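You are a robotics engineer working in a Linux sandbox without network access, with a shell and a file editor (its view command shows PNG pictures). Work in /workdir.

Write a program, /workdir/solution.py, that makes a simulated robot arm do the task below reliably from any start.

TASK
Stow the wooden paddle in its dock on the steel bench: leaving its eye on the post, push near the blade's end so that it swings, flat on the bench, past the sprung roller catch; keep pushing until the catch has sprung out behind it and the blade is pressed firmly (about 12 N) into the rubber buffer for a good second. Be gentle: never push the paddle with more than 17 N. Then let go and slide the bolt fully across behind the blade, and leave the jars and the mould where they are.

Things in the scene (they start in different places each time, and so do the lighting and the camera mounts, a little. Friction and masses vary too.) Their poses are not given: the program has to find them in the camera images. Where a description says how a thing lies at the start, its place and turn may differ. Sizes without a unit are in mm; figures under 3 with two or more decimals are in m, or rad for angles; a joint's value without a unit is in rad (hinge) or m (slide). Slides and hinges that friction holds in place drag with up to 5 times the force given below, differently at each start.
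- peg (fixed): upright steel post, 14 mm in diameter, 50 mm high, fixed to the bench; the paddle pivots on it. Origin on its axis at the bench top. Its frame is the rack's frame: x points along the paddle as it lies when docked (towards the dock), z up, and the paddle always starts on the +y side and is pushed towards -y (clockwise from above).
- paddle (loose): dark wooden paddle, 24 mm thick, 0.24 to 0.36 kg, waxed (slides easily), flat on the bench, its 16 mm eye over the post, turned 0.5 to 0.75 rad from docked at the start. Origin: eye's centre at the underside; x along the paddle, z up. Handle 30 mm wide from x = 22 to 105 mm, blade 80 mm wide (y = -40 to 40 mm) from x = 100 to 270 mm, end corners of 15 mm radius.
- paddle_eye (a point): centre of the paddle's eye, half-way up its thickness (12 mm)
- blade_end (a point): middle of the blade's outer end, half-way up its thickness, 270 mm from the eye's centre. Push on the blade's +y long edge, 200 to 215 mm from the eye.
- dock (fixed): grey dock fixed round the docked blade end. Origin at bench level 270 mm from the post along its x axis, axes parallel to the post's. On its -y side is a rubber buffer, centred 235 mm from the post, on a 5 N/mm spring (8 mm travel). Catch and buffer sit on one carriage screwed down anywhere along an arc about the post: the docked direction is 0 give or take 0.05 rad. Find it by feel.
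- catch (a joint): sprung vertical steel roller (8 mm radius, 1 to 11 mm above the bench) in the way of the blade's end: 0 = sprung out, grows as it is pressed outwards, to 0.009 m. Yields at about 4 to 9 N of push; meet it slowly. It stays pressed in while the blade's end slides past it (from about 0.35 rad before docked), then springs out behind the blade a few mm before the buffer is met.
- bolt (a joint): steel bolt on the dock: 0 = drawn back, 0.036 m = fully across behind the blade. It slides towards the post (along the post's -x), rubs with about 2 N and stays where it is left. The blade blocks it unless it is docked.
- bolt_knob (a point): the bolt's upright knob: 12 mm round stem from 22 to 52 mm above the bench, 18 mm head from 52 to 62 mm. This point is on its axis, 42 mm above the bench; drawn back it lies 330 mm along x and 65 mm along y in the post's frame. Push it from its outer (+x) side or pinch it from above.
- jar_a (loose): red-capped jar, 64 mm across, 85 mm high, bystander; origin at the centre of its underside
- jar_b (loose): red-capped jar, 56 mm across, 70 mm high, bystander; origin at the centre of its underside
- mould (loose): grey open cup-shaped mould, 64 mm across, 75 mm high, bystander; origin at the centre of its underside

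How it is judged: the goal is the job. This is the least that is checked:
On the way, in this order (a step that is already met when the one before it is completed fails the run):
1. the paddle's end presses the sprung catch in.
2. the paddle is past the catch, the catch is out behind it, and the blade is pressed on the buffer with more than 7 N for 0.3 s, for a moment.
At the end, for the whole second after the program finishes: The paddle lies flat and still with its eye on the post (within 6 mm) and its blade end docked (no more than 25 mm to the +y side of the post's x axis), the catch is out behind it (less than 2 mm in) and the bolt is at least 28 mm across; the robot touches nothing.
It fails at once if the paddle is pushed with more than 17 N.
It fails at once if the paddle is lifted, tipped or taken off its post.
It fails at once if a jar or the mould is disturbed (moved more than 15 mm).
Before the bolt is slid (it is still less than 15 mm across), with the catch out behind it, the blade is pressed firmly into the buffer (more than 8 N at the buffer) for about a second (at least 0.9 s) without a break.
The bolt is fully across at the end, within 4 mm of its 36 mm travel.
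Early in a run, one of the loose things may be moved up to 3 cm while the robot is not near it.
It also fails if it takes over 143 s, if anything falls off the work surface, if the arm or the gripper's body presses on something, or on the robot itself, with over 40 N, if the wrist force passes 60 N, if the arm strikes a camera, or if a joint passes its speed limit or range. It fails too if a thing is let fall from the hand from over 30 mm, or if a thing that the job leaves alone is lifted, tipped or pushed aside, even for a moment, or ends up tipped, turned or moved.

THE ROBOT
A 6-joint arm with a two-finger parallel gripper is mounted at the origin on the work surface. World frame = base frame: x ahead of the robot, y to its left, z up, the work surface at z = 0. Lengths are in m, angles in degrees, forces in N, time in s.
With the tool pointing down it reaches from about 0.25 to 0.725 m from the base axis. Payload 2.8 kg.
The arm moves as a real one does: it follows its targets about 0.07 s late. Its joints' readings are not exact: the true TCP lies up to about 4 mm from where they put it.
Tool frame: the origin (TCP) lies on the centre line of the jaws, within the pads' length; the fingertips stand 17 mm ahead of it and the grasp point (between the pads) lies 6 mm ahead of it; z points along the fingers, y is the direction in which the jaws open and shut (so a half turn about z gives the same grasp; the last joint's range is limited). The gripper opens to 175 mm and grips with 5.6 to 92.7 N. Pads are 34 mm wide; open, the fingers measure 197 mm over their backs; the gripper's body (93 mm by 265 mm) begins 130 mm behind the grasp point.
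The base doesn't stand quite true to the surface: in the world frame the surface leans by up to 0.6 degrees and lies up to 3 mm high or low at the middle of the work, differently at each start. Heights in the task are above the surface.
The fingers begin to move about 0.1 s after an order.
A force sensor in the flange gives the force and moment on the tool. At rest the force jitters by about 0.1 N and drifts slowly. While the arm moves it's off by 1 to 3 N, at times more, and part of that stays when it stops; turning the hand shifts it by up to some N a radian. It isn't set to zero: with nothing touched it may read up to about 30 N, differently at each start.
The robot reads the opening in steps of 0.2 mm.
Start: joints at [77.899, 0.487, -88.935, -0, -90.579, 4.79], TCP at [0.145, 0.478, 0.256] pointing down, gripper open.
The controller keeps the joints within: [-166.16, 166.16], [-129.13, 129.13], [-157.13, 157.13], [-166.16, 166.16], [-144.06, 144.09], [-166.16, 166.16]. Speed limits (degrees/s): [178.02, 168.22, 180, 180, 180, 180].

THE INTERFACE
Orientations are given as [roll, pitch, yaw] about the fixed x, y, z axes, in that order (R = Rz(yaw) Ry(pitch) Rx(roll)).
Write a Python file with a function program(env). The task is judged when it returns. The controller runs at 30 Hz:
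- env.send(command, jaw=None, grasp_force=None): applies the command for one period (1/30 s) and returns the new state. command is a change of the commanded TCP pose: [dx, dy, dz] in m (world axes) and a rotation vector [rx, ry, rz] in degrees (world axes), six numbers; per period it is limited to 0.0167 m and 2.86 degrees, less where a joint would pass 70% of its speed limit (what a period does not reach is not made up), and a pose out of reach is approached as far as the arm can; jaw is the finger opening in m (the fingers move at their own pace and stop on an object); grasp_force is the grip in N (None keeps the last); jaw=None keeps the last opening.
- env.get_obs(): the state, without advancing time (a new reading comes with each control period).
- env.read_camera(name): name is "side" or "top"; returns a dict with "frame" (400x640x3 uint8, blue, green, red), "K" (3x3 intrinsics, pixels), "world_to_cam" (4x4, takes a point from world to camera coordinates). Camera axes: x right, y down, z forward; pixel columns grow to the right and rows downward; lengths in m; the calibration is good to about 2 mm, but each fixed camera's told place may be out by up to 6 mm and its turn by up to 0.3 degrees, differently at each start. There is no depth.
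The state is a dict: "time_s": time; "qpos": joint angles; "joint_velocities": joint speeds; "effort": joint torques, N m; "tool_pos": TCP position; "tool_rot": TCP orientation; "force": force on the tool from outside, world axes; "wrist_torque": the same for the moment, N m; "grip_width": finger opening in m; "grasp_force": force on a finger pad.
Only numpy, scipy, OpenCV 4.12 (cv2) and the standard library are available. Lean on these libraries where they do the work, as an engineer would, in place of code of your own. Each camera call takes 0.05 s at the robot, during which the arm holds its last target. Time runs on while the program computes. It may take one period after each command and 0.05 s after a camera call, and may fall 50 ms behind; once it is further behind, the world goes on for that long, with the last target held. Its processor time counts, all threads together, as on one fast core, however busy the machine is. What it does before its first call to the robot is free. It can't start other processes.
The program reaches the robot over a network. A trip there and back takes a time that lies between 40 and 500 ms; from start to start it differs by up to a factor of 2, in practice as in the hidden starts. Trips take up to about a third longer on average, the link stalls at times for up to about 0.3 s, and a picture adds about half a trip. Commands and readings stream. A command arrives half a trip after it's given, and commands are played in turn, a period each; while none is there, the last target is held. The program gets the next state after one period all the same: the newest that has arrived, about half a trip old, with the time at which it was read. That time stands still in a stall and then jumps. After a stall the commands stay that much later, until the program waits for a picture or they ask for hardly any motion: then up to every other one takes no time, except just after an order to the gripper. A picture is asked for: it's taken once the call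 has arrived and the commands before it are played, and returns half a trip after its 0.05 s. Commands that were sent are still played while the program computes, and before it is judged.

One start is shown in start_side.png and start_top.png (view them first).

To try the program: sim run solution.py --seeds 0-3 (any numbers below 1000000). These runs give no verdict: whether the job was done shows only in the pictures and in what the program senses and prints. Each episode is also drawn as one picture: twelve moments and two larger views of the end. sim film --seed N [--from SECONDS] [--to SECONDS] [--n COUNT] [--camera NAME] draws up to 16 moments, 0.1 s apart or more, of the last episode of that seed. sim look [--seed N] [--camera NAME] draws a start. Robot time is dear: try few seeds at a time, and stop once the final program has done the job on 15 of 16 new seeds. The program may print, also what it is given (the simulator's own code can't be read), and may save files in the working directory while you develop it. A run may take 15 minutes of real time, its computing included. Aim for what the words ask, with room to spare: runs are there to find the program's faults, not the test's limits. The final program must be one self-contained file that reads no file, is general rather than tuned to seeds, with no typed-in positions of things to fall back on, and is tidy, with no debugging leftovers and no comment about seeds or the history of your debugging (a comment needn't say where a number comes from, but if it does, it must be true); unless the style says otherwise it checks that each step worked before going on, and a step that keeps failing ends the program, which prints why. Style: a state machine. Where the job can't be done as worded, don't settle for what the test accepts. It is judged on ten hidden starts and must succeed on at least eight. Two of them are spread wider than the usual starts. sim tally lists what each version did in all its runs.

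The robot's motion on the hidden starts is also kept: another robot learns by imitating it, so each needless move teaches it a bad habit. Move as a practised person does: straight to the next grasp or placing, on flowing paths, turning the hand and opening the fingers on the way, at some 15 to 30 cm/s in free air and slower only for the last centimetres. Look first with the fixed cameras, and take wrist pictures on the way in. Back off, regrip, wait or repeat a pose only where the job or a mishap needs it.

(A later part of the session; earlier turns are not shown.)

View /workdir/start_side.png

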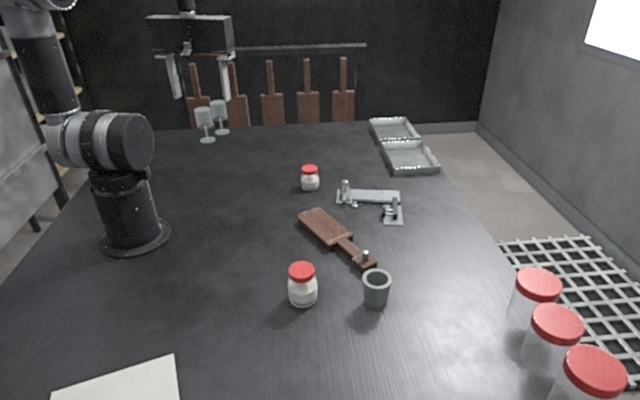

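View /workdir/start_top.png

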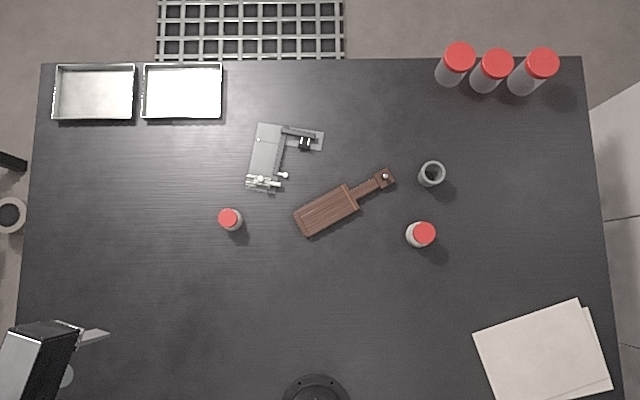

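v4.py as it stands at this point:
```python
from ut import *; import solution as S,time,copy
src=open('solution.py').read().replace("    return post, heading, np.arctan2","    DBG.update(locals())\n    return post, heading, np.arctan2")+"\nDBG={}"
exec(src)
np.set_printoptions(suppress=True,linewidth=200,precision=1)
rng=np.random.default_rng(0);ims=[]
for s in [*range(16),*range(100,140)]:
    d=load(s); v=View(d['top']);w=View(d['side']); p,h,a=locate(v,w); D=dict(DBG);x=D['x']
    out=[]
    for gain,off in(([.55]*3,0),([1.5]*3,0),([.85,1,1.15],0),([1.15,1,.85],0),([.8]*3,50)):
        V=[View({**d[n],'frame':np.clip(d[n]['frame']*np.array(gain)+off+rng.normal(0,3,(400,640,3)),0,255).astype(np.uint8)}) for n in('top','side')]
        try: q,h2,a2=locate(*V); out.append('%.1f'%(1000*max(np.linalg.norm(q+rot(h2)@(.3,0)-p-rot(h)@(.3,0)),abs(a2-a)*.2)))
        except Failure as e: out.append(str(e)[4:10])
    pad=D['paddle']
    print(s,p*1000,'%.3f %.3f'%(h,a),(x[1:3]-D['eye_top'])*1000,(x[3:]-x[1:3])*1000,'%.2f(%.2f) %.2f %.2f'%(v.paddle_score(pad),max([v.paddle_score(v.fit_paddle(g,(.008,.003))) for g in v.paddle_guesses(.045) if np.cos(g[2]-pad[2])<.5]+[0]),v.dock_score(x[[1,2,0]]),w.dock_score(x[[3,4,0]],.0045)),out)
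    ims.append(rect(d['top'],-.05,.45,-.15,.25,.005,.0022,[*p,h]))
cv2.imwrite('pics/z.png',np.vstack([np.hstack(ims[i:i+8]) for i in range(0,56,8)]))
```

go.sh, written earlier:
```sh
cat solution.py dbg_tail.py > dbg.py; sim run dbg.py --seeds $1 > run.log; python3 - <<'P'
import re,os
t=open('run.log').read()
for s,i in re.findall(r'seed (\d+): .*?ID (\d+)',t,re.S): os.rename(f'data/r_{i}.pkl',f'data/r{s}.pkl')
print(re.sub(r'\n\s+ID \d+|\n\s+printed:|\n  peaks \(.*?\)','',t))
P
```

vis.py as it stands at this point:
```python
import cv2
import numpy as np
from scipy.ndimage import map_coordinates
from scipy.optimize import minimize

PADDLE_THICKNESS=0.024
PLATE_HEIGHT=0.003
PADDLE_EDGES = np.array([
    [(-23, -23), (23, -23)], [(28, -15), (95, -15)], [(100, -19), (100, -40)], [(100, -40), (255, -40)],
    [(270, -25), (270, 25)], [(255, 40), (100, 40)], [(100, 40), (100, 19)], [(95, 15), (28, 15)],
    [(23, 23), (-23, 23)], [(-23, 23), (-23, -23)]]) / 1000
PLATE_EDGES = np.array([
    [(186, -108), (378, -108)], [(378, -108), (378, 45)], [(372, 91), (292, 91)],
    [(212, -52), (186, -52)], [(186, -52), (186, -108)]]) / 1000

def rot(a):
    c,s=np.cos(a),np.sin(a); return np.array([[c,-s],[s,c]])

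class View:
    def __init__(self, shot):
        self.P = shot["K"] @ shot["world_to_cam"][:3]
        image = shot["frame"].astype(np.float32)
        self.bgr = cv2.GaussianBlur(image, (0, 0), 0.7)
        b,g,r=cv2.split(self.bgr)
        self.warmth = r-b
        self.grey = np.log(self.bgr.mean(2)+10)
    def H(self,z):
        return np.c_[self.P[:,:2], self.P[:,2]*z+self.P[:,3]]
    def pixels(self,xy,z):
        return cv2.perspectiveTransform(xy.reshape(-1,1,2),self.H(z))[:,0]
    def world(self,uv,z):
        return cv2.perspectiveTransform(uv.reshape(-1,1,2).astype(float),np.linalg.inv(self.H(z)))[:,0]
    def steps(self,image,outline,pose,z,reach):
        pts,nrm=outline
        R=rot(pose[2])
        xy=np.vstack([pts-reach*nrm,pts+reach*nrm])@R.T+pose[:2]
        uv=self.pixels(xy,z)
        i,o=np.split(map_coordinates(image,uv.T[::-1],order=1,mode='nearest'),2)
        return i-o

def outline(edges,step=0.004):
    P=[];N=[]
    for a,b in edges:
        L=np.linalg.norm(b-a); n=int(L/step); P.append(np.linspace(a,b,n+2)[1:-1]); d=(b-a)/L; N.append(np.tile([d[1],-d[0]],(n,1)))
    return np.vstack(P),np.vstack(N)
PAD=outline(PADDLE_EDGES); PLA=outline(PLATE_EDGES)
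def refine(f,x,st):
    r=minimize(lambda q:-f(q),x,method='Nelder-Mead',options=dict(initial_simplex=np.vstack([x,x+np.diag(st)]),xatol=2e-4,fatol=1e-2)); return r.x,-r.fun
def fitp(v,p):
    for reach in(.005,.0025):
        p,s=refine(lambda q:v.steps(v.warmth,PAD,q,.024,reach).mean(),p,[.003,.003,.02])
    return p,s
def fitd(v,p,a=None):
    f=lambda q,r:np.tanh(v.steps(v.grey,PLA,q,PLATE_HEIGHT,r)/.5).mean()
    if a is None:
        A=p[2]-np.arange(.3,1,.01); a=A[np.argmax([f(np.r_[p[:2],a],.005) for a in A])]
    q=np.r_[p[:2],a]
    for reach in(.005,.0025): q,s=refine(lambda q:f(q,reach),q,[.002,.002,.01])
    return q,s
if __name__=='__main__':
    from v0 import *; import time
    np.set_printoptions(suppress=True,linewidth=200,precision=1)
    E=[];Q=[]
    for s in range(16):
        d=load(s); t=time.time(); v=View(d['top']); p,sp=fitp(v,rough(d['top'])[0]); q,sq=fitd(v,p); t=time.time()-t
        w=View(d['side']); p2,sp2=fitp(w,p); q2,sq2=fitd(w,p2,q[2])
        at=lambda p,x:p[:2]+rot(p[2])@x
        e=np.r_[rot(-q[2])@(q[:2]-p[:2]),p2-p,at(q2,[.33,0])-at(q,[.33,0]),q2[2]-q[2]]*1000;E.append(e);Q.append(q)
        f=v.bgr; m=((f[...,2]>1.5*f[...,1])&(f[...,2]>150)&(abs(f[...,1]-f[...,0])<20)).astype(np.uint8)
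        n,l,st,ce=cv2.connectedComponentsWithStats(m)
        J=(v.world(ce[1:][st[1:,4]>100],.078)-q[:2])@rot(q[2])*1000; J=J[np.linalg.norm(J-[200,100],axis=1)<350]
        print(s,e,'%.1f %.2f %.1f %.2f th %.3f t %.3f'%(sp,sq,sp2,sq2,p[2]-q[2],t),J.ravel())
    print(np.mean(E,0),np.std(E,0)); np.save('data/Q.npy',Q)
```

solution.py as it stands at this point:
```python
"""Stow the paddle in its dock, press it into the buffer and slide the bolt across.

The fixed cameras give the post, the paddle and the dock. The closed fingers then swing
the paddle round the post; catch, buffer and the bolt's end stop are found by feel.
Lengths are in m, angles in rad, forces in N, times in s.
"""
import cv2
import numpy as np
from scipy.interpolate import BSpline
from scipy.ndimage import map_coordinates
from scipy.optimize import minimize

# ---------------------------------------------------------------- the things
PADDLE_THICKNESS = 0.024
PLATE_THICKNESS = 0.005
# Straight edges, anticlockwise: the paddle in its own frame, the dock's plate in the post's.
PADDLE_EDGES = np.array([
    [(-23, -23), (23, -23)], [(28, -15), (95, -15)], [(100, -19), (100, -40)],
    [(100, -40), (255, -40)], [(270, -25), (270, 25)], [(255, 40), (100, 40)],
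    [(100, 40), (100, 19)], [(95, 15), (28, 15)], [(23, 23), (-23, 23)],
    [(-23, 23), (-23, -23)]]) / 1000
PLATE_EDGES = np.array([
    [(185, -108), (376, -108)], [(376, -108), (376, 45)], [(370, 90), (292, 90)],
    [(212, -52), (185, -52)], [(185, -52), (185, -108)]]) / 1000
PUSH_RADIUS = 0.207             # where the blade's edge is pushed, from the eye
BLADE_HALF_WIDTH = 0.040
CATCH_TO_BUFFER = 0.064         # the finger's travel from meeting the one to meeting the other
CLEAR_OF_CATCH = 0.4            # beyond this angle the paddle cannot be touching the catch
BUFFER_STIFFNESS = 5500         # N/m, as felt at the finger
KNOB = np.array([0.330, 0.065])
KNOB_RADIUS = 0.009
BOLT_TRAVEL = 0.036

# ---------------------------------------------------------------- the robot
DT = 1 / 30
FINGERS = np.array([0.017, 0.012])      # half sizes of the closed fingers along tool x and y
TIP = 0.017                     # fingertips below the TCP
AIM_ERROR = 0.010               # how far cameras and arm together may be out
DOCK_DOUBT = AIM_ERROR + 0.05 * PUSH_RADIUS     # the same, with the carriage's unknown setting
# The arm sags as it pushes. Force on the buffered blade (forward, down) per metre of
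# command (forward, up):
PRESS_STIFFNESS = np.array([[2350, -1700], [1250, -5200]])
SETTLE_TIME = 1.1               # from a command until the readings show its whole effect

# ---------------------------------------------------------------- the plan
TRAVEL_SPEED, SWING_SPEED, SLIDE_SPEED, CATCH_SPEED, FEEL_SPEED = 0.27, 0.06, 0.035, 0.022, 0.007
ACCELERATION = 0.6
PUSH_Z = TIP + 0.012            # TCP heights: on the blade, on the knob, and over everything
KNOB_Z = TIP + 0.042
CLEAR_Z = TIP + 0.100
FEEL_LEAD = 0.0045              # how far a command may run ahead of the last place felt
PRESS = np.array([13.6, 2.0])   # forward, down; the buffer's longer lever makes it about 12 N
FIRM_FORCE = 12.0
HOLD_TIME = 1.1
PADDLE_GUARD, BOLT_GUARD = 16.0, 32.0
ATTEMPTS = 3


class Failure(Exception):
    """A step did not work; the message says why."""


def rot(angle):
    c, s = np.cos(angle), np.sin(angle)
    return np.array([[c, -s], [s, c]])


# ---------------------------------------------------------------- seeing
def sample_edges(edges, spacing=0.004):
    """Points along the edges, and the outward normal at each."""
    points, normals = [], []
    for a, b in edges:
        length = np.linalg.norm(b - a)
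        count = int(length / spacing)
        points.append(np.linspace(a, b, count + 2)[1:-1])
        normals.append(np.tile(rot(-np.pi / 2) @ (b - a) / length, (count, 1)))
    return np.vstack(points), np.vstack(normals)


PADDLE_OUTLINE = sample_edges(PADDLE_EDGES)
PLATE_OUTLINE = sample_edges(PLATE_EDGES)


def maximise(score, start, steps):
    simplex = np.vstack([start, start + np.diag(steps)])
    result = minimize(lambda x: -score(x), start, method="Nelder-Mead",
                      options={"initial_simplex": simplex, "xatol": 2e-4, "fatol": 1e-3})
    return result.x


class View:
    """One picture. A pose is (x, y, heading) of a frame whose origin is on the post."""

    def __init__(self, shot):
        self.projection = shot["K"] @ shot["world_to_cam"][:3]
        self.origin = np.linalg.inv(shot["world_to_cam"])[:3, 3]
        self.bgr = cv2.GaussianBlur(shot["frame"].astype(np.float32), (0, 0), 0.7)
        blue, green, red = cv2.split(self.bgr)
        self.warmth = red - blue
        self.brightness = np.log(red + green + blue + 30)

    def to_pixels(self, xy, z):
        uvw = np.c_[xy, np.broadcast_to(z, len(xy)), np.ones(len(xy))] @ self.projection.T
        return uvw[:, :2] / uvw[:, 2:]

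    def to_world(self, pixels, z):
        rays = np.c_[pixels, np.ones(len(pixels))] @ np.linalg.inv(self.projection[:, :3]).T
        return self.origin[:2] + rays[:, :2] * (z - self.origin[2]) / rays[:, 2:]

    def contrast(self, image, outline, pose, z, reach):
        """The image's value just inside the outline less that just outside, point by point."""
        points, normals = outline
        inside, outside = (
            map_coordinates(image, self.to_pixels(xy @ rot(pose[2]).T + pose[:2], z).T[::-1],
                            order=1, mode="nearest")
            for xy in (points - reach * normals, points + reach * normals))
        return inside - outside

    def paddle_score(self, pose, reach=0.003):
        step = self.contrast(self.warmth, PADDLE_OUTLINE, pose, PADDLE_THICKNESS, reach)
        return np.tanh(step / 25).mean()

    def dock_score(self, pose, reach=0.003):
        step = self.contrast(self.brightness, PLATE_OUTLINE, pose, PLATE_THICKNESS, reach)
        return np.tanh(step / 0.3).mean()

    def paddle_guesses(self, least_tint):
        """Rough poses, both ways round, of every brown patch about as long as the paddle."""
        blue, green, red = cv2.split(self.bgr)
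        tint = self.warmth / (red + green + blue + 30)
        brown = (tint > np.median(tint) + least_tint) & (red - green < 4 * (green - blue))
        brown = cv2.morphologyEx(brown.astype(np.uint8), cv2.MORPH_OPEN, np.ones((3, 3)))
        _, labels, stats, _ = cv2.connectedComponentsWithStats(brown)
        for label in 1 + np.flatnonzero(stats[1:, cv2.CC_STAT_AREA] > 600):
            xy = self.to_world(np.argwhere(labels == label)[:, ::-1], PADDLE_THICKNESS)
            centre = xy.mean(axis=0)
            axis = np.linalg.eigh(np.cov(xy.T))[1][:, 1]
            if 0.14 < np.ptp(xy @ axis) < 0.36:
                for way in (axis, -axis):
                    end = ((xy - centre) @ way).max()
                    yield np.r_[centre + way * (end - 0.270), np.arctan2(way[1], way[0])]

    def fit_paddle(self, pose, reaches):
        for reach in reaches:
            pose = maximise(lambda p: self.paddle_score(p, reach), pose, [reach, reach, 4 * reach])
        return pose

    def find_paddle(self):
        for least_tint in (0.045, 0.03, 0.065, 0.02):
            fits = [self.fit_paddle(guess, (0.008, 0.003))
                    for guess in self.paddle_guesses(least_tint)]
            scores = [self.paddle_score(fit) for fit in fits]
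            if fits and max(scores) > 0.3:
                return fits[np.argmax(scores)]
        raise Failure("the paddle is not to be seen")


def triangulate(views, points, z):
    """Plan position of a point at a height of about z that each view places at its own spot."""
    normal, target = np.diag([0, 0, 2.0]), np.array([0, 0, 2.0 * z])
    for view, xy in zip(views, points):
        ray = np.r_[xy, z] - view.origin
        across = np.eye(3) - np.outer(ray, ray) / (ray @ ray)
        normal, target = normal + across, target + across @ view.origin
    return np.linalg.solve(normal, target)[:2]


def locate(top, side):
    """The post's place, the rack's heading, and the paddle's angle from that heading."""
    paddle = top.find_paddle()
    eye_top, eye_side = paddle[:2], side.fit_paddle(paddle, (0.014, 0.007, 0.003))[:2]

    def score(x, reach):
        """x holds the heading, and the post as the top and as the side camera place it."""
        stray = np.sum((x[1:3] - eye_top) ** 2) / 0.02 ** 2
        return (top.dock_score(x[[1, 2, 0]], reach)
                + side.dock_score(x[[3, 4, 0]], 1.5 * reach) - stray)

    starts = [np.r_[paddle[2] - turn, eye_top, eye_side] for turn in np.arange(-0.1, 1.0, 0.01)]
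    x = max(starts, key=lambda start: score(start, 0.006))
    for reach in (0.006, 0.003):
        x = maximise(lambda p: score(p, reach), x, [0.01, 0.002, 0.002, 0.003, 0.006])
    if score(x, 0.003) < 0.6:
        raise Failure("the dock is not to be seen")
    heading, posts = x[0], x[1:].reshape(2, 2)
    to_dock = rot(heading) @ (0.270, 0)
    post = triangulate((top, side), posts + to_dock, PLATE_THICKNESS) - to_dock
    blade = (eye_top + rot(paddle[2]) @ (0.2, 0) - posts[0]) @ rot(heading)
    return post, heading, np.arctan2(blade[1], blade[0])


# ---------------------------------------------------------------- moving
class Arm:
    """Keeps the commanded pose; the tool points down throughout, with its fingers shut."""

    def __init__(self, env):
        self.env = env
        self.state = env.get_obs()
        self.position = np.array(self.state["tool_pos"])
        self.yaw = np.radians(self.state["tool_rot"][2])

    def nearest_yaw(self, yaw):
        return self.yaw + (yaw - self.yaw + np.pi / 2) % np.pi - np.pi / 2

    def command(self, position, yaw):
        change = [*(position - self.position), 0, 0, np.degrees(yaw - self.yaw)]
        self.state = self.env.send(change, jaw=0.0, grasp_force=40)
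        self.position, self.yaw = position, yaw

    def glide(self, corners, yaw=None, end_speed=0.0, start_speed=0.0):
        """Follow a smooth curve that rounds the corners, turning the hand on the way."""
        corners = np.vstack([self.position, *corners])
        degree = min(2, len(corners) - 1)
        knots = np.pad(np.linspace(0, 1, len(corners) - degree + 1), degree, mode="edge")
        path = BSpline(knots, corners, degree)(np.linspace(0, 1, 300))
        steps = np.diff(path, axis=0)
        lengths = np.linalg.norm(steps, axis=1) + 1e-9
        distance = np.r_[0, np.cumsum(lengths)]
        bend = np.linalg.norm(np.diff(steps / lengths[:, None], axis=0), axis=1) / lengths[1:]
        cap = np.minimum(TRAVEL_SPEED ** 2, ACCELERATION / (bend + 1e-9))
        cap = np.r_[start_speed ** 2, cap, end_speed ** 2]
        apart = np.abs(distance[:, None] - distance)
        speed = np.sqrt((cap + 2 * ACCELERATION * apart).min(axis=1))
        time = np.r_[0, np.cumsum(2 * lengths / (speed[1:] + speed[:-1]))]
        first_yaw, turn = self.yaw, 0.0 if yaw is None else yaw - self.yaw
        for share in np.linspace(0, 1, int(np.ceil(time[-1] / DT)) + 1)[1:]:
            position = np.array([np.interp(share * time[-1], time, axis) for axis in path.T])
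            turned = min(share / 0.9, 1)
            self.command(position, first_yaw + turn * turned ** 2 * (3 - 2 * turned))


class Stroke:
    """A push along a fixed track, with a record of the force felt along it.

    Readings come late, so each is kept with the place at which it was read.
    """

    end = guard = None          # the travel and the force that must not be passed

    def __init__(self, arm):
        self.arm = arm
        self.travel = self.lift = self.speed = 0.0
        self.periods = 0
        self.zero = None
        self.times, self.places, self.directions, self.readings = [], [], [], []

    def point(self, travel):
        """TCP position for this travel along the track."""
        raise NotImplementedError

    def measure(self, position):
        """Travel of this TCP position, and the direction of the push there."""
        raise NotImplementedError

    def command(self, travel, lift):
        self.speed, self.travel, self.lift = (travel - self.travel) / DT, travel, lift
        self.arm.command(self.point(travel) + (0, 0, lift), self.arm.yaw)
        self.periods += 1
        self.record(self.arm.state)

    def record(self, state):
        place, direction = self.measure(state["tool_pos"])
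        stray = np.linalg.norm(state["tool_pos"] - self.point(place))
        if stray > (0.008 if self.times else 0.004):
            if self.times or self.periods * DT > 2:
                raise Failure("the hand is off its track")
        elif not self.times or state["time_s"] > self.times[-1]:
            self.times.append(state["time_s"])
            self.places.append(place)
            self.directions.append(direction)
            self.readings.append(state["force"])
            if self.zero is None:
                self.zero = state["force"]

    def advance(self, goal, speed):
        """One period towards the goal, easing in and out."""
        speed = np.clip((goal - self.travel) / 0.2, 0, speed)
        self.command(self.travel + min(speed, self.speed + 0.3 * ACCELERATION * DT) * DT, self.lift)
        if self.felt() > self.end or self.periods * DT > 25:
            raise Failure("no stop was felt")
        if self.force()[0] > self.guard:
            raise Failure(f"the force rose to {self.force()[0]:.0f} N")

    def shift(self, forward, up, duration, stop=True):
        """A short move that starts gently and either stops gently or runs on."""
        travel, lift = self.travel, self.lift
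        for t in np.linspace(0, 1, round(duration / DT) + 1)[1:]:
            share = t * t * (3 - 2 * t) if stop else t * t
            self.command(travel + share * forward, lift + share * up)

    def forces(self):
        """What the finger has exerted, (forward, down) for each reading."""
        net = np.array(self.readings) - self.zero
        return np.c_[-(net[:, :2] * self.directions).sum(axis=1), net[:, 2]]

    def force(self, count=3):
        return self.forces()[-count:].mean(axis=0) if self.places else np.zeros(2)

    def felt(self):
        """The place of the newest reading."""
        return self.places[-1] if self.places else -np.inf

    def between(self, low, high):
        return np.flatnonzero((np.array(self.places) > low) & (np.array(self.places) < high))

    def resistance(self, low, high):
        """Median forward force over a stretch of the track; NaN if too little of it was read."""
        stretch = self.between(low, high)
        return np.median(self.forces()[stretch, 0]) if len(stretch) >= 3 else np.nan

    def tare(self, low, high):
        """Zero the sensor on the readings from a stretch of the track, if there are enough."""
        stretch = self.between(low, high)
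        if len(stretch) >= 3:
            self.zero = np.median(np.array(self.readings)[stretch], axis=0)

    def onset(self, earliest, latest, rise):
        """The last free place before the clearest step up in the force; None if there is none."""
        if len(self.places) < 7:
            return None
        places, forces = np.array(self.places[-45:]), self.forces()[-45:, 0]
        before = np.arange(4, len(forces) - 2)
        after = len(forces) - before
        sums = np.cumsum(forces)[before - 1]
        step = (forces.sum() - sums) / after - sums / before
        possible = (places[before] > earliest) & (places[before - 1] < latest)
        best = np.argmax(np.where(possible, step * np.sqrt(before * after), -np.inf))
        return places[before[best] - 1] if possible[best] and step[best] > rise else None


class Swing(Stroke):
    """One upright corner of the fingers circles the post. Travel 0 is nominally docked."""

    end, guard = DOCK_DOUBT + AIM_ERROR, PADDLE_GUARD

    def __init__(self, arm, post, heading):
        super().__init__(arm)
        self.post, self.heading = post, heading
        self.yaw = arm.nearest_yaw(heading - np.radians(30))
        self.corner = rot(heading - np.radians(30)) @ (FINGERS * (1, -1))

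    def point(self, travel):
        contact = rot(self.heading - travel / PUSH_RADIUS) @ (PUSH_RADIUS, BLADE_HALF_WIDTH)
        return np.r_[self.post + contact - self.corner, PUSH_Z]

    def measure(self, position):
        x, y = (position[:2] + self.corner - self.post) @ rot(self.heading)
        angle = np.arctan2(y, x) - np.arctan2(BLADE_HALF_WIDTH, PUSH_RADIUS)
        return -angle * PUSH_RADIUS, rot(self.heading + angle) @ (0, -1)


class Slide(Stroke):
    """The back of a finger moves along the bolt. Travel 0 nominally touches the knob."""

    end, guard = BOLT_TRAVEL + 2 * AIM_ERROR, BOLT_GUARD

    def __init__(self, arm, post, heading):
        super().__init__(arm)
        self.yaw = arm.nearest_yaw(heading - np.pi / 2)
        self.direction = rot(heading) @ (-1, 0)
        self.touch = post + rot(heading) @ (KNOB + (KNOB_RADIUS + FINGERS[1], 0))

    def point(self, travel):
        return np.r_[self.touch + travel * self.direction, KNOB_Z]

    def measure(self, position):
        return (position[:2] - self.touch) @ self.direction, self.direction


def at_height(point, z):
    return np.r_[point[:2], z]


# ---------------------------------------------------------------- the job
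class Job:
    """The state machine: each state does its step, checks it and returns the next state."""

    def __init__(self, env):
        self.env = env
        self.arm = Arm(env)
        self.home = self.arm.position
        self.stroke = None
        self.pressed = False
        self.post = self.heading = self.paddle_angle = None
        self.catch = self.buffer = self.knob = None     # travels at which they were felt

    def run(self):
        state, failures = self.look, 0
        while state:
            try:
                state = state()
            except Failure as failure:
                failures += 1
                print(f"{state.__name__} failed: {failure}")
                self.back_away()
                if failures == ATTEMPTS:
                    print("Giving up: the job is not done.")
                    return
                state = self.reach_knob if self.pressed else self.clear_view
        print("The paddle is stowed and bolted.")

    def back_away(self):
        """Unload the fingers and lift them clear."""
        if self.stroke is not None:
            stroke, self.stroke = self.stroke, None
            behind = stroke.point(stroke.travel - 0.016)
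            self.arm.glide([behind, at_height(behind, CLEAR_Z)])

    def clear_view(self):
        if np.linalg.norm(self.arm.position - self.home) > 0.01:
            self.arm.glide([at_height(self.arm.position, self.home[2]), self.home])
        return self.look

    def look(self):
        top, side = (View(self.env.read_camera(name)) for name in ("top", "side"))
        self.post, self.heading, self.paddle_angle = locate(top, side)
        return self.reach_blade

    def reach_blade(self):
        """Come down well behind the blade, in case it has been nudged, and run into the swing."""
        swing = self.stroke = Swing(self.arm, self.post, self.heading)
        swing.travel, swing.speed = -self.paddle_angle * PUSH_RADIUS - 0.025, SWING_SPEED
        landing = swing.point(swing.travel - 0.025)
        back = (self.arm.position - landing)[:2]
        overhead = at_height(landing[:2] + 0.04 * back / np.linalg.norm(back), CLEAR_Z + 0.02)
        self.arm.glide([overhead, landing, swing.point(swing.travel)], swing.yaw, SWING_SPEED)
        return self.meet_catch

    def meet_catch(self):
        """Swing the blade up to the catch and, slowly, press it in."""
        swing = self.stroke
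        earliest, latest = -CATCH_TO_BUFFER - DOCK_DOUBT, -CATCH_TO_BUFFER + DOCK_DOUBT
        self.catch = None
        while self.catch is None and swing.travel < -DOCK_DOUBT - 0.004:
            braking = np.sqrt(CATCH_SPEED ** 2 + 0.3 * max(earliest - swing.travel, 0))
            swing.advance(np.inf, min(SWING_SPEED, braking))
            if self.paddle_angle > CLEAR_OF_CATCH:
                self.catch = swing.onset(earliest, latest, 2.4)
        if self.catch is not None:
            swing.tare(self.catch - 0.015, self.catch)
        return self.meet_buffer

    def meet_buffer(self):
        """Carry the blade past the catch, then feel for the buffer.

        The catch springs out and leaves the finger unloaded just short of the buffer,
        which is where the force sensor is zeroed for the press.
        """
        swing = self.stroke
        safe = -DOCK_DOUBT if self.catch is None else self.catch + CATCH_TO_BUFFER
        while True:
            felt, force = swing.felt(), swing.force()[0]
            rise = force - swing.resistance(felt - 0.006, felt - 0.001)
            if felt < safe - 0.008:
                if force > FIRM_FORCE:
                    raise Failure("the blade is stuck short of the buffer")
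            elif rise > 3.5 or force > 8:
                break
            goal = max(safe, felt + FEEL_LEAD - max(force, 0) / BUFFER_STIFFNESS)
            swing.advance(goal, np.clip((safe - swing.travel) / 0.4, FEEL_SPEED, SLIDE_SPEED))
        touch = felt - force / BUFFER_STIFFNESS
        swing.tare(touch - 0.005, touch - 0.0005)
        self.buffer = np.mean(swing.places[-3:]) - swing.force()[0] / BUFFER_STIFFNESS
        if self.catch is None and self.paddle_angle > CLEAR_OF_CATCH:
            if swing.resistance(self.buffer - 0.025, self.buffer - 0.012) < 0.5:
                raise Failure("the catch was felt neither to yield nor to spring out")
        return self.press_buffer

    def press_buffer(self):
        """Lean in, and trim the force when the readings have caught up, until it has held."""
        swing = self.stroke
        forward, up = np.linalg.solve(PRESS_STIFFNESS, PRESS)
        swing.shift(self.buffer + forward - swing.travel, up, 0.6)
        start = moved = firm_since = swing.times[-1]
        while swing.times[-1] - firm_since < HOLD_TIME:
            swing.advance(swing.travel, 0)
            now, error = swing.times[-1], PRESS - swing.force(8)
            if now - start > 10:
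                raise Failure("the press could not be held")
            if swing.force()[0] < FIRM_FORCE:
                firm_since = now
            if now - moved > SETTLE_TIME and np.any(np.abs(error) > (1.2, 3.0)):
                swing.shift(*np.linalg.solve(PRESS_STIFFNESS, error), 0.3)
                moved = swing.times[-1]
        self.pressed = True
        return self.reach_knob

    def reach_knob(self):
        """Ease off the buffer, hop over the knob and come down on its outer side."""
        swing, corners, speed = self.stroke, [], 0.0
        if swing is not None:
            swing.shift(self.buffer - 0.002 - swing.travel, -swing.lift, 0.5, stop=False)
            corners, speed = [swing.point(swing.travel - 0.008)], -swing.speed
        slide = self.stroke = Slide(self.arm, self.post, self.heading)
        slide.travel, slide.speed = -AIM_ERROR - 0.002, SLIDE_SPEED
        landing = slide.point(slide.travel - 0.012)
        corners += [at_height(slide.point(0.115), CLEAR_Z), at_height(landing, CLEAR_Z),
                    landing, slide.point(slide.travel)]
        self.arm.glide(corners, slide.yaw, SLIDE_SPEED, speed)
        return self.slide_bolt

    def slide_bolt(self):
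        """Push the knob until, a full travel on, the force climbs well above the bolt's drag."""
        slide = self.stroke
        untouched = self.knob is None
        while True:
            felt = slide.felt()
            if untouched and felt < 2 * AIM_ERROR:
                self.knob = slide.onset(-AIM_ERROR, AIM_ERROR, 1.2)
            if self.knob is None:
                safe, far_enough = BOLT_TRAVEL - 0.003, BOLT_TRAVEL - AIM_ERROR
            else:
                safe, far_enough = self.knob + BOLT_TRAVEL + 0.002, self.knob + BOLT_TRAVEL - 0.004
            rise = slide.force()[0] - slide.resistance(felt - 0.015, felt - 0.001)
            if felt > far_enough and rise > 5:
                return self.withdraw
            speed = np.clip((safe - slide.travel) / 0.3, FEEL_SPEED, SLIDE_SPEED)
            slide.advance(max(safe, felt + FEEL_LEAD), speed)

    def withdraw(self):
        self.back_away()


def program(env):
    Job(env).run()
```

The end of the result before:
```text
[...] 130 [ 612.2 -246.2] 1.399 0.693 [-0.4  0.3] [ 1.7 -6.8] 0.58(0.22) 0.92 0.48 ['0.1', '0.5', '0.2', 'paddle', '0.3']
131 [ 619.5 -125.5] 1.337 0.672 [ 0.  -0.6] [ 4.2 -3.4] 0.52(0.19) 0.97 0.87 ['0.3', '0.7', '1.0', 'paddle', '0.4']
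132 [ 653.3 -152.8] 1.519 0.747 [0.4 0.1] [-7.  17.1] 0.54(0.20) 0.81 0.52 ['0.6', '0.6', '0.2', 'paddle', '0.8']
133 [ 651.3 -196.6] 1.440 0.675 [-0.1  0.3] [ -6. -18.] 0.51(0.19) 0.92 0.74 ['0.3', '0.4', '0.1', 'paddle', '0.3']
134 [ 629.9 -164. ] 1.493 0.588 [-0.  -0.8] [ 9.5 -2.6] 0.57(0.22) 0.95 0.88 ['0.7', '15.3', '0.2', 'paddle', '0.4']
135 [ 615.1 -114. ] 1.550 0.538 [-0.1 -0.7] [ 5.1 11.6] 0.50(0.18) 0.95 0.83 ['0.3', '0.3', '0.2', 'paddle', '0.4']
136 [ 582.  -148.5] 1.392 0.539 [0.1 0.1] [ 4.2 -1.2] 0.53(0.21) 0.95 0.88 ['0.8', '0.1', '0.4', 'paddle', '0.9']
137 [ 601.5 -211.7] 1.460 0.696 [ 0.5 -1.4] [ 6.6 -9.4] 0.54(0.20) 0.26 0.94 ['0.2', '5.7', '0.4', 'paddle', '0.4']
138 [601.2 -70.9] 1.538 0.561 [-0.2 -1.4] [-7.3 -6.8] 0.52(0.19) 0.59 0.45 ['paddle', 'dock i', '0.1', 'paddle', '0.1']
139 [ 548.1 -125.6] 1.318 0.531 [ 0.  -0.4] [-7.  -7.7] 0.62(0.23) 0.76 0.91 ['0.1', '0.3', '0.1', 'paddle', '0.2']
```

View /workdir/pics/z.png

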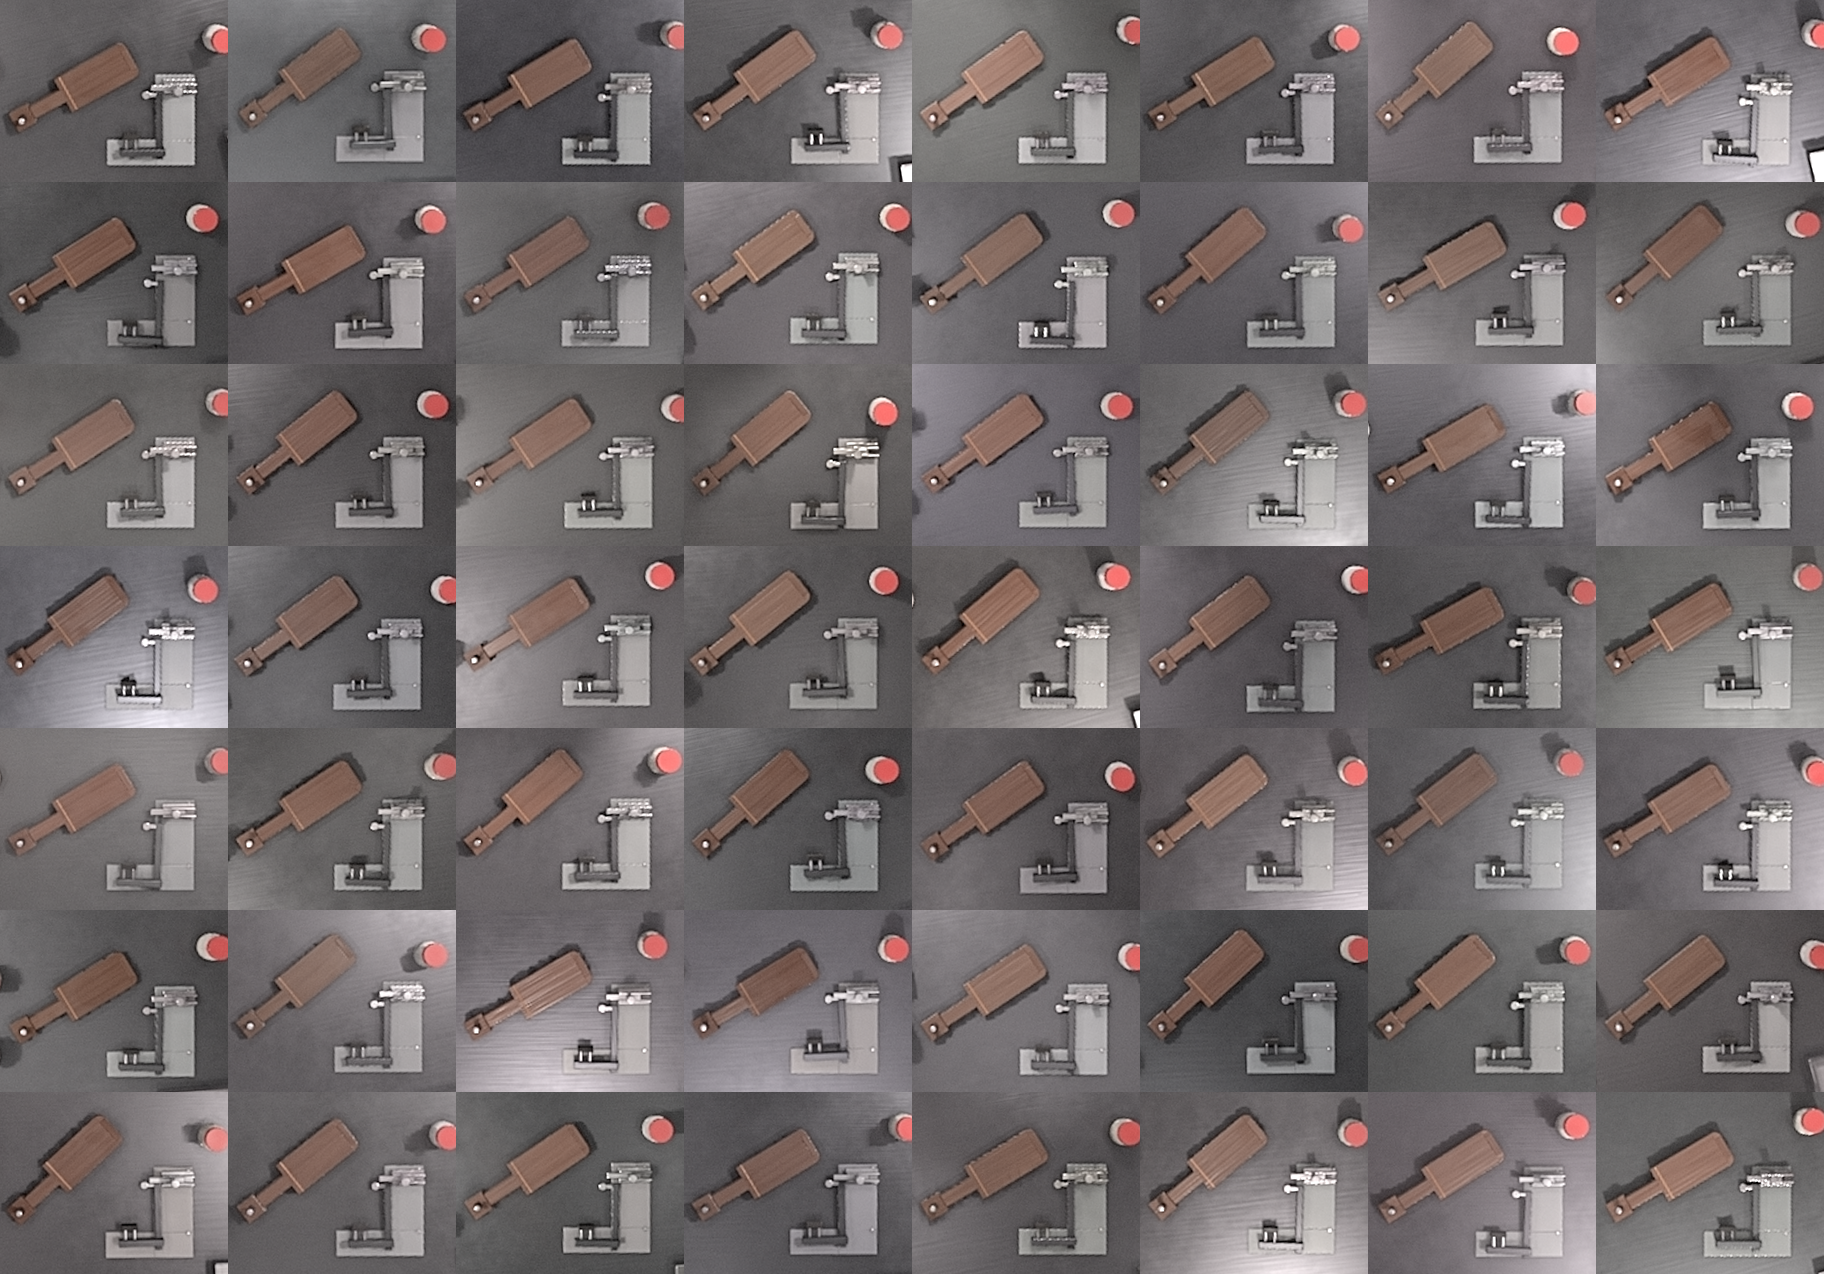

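```bash
cd /workdir; python3 - <<'E'
s=open('solution.py').read()
s=s.replace('''        self.bgr = cv2.GaussianBlur(shot["frame"].astype(np.float32), (0, 0), 0.7)
''','''        image = shot["frame"].astype(np.float32)
        image *= 95 / np.median(image[::4, ::4], axis=(0, 1))       # most of the scene is grey
        self.bgr = cv2.GaussianBlur(image, (0, 0), 0.7)
''').replace("tint > np.median(tint) + least_tint","tint > least_tint").replace("max(scores) > 0.3","max(scores) > 0.27").replace("score(x, 0.003) < 0.6","score(x, 0.003) < 0.5")
open('solution.py','w').write(s)
E
python3 v4.py | awk '{$2="";$3="";print}' | cut -c1-150 | grep -E "paddle|dock|'[0-9]{2}\.|'[3-9]\.|^(7|105|108|114) "; python3 v4.py | grep -oE "[0-9.]+\([0-9.]+\)" | sort | sed -n '1,3p;$p'
bash go.sh 200-205 | grep -v drawn; python3 an.py 200-205 | sed 's/dict_values//;s/np.float64//g'
```

View /workdir/pics/z.png

```text
6   -176.4] 1.397 0.710 [ 0.1 -0.3] [5.8 8.4] 0.39(0.16) 0.93 0.93 ['0.4', '1.4', '1.0', '0.1', 'paddle']
7   -126.3] 1.361 0.574 [ 1.1 -0.1] [-1.7 11.3] 0.60(0.23) 0.43 0.80 ['0.8', '1.1', '0.1', '0.2', '0.4']
10   -154.1] 1.336 0.581 [-0.3 -0.5] [-0.4 15.4] 0.39(0.16) 0.86 0.85 ['paddle', '1.3', '0.5', '0.6', '0.6']
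15   1.307 0.714 [ 0.1 -0.2] [-1. -6.8] 0.46(0.17) 0.81 0.89 ['0.4', '10.6', '0.2', '0.5', '0.2']
105   1.424 0.682 [ 0.3 -1.2] [-7.2 -8.4] 0.40(0.16) 0.17 0.89 ['10.8', '2.3', '0.1', '12.3', 'paddle']
108   -206. ] 1.388 0.636 [ 0. -0.7] [ 7.9 21.9] 0.52(0.21) 0.11 0.86 ['0.2', '1.6', '0.3', '0.1', '0.3']
109   -140.1] 1.385 0.627 [-0.4 -0.9] [ 2.1 17.9] 0.47(0.19) 0.95 0.92 ['paddle', '1.0', '0.4', '0.8', 'paddle']
110   -277. ] 1.425 0.565 [ 0.1 -1.2] [16. -0.2] 0.47(0.18) 0.89 0.91 ['0.5', '9.3', '0.1', '0.3', '0.4']
111   -272.9] 1.463 0.677 [-0.1 -0.6] [ 5.2 13.9] 0.52(0.21) 0.90 0.92 ['1.7', '15.9', '1.8', '0.8', '0.6']
114   -232.8] 1.477 0.505 [ 0.5 -0.1] [ 7.3 17.3] 0.53(0.21) 0.87 0.15 ['0.9', '1.4', '0.4', '0.1', '0.3']
125   ] 1.344 0.689 [0.1 0.4] [6.4 1.4] 0.39(0.15) 0.81 0.68 ['1.1', '0.7', '0.6', '0.5', 'paddle']
126   -193.2] 1.546 0.527 [-0. -0.3] [-2.3 3.1] 0.48(0.19) 0.36 0.90 ['0.4', '3.0', '0.2', '0.5', '0.4']
134   -163.8] 1.492 0.588 [-0.2 -1.1] [ 9.5 -2.7] 0.53(0.21) 0.95 0.88 ['1.3', '15.3', '0.5', '0.6', '0.4']
137   -211.6] 1.458 0.696 [ 0.5 -1.3] [ 6.5 -9.4] 0.44(0.17) 0.25 0.94 ['0.1', '5.7', '1.3', '0.9', '0.5']
138   1.538 0.561 [-0.3 -1.4] [-7.3 -6.7] 0.41(0.17) 0.59 0.45 ['0.5', 'dock i', '1.3', '0.5', '0.2']
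0.39(0.15)
0.39(0.16)
0.39(0.16)
0.62(0.25)
seed 200: ran (21.78 s, 0.05 s of it while the program computed): {'wrist_N': 15.64, 'joint_speed': 0.45}
    The paddle is stowed and bolted.
seed 201: ran (22.95 s): {'wrist_N': 15.27, 'joint_speed': 0.47}
    The paddle is stowed and bolted.
seed 202: ran (21.92 s, 0.05 s of it while the program computed): {'wrist_N': 16.51, 'joint_speed': 0.48}
    The paddle is stowed and bolted.
seed 203: ran (25.23 s, 0.07 s of it while the program computed): {'wrist_N': 17.17, 'joint_speed': 0.45}
    The paddle is stowed and bolted.
seed 204: ran (19.97 s): {'wrist_N': 17.41, 'joint_speed': 0.46}
    The paddle is stowed and bolted.
seed 205: ran (24.31 s, 0.05 s of it while the program computed): {'wrist_N': 15.24, 'joint_speed': 0.47}
    The paddle is stowed and bolted.
6 run

200 catch -61.2 gap 64.4 pk 5.9| hold 1.79s Fn 13.6 Fz 0.7 max|F| 13.9 depth 2.5 after 0.3| knob -2.3 stop 34.0 Fb 16.6 | t 18.1 ([(3.3), (2.6), (2.9), (2.0), (2.2), (3.5), (0.7), (1.0)])
201 catch -60.8 gap 66.3 pk 6.0| hold 2.72s Fn 13.2 Fz 2.1 max|F| 13.9 depth 2.9 after -0.8| knob 5.5 stop 40.2 Fb 15.8 | t 19.3 ([(3.5), (3.1), (3.4), (3.2), (2.2), (2.3), (0.7), (1.0)])
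202 catch -53.0 gap 64.8 pk 5.4| hold 1.80s Fn 14.5 Fz 2.8 max|F| 15.1 depth 1.9 after -0.1| knob 1.2 stop 36.8 Fb 16.7 | t 18.2 ([(3.5), (3.5), (3.1), (1.9), (2.1), (2.5), (0.7), (1.0)])
203 catch -61.7 gap 69.1 pk 6.8| hold 2.03s Fn 12.6 Fz 2.2 max|F| 13.7 depth 2.9 after -0.4| knob 7.6 stop 43.7 Fb 17.1 | t 20.8 ([(3.2), (2.8), (4.4), (2.3), (2.2), (3.6), (0.7), (1.0)])
204 catch -63.3 gap 64.5 pk 6.8| hold 1.89s Fn 14.5 Fz 0.8 max|F| 15.4 depth 2.7 after -0.3| knob 0.3 stop 34.0 Fb 16.8 | t 16.3 ([(2.7), (2.6), (3.1), (1.9), (2.2), (2.2), (0.7), (1.0)])
205 catch -67.4 gap 65.5 pk 5.3| hold 3.24s Fn 13.4 Fz 2.2 max|F| 14.2 depth 2.9 after -0.2| knob 5.7 stop 39.5 Fb 16.1 | t 20.2 ([(3.5), (2.9), (3.4), (3.6), (2.2), (2.6), (0.7), (1.0)])
```

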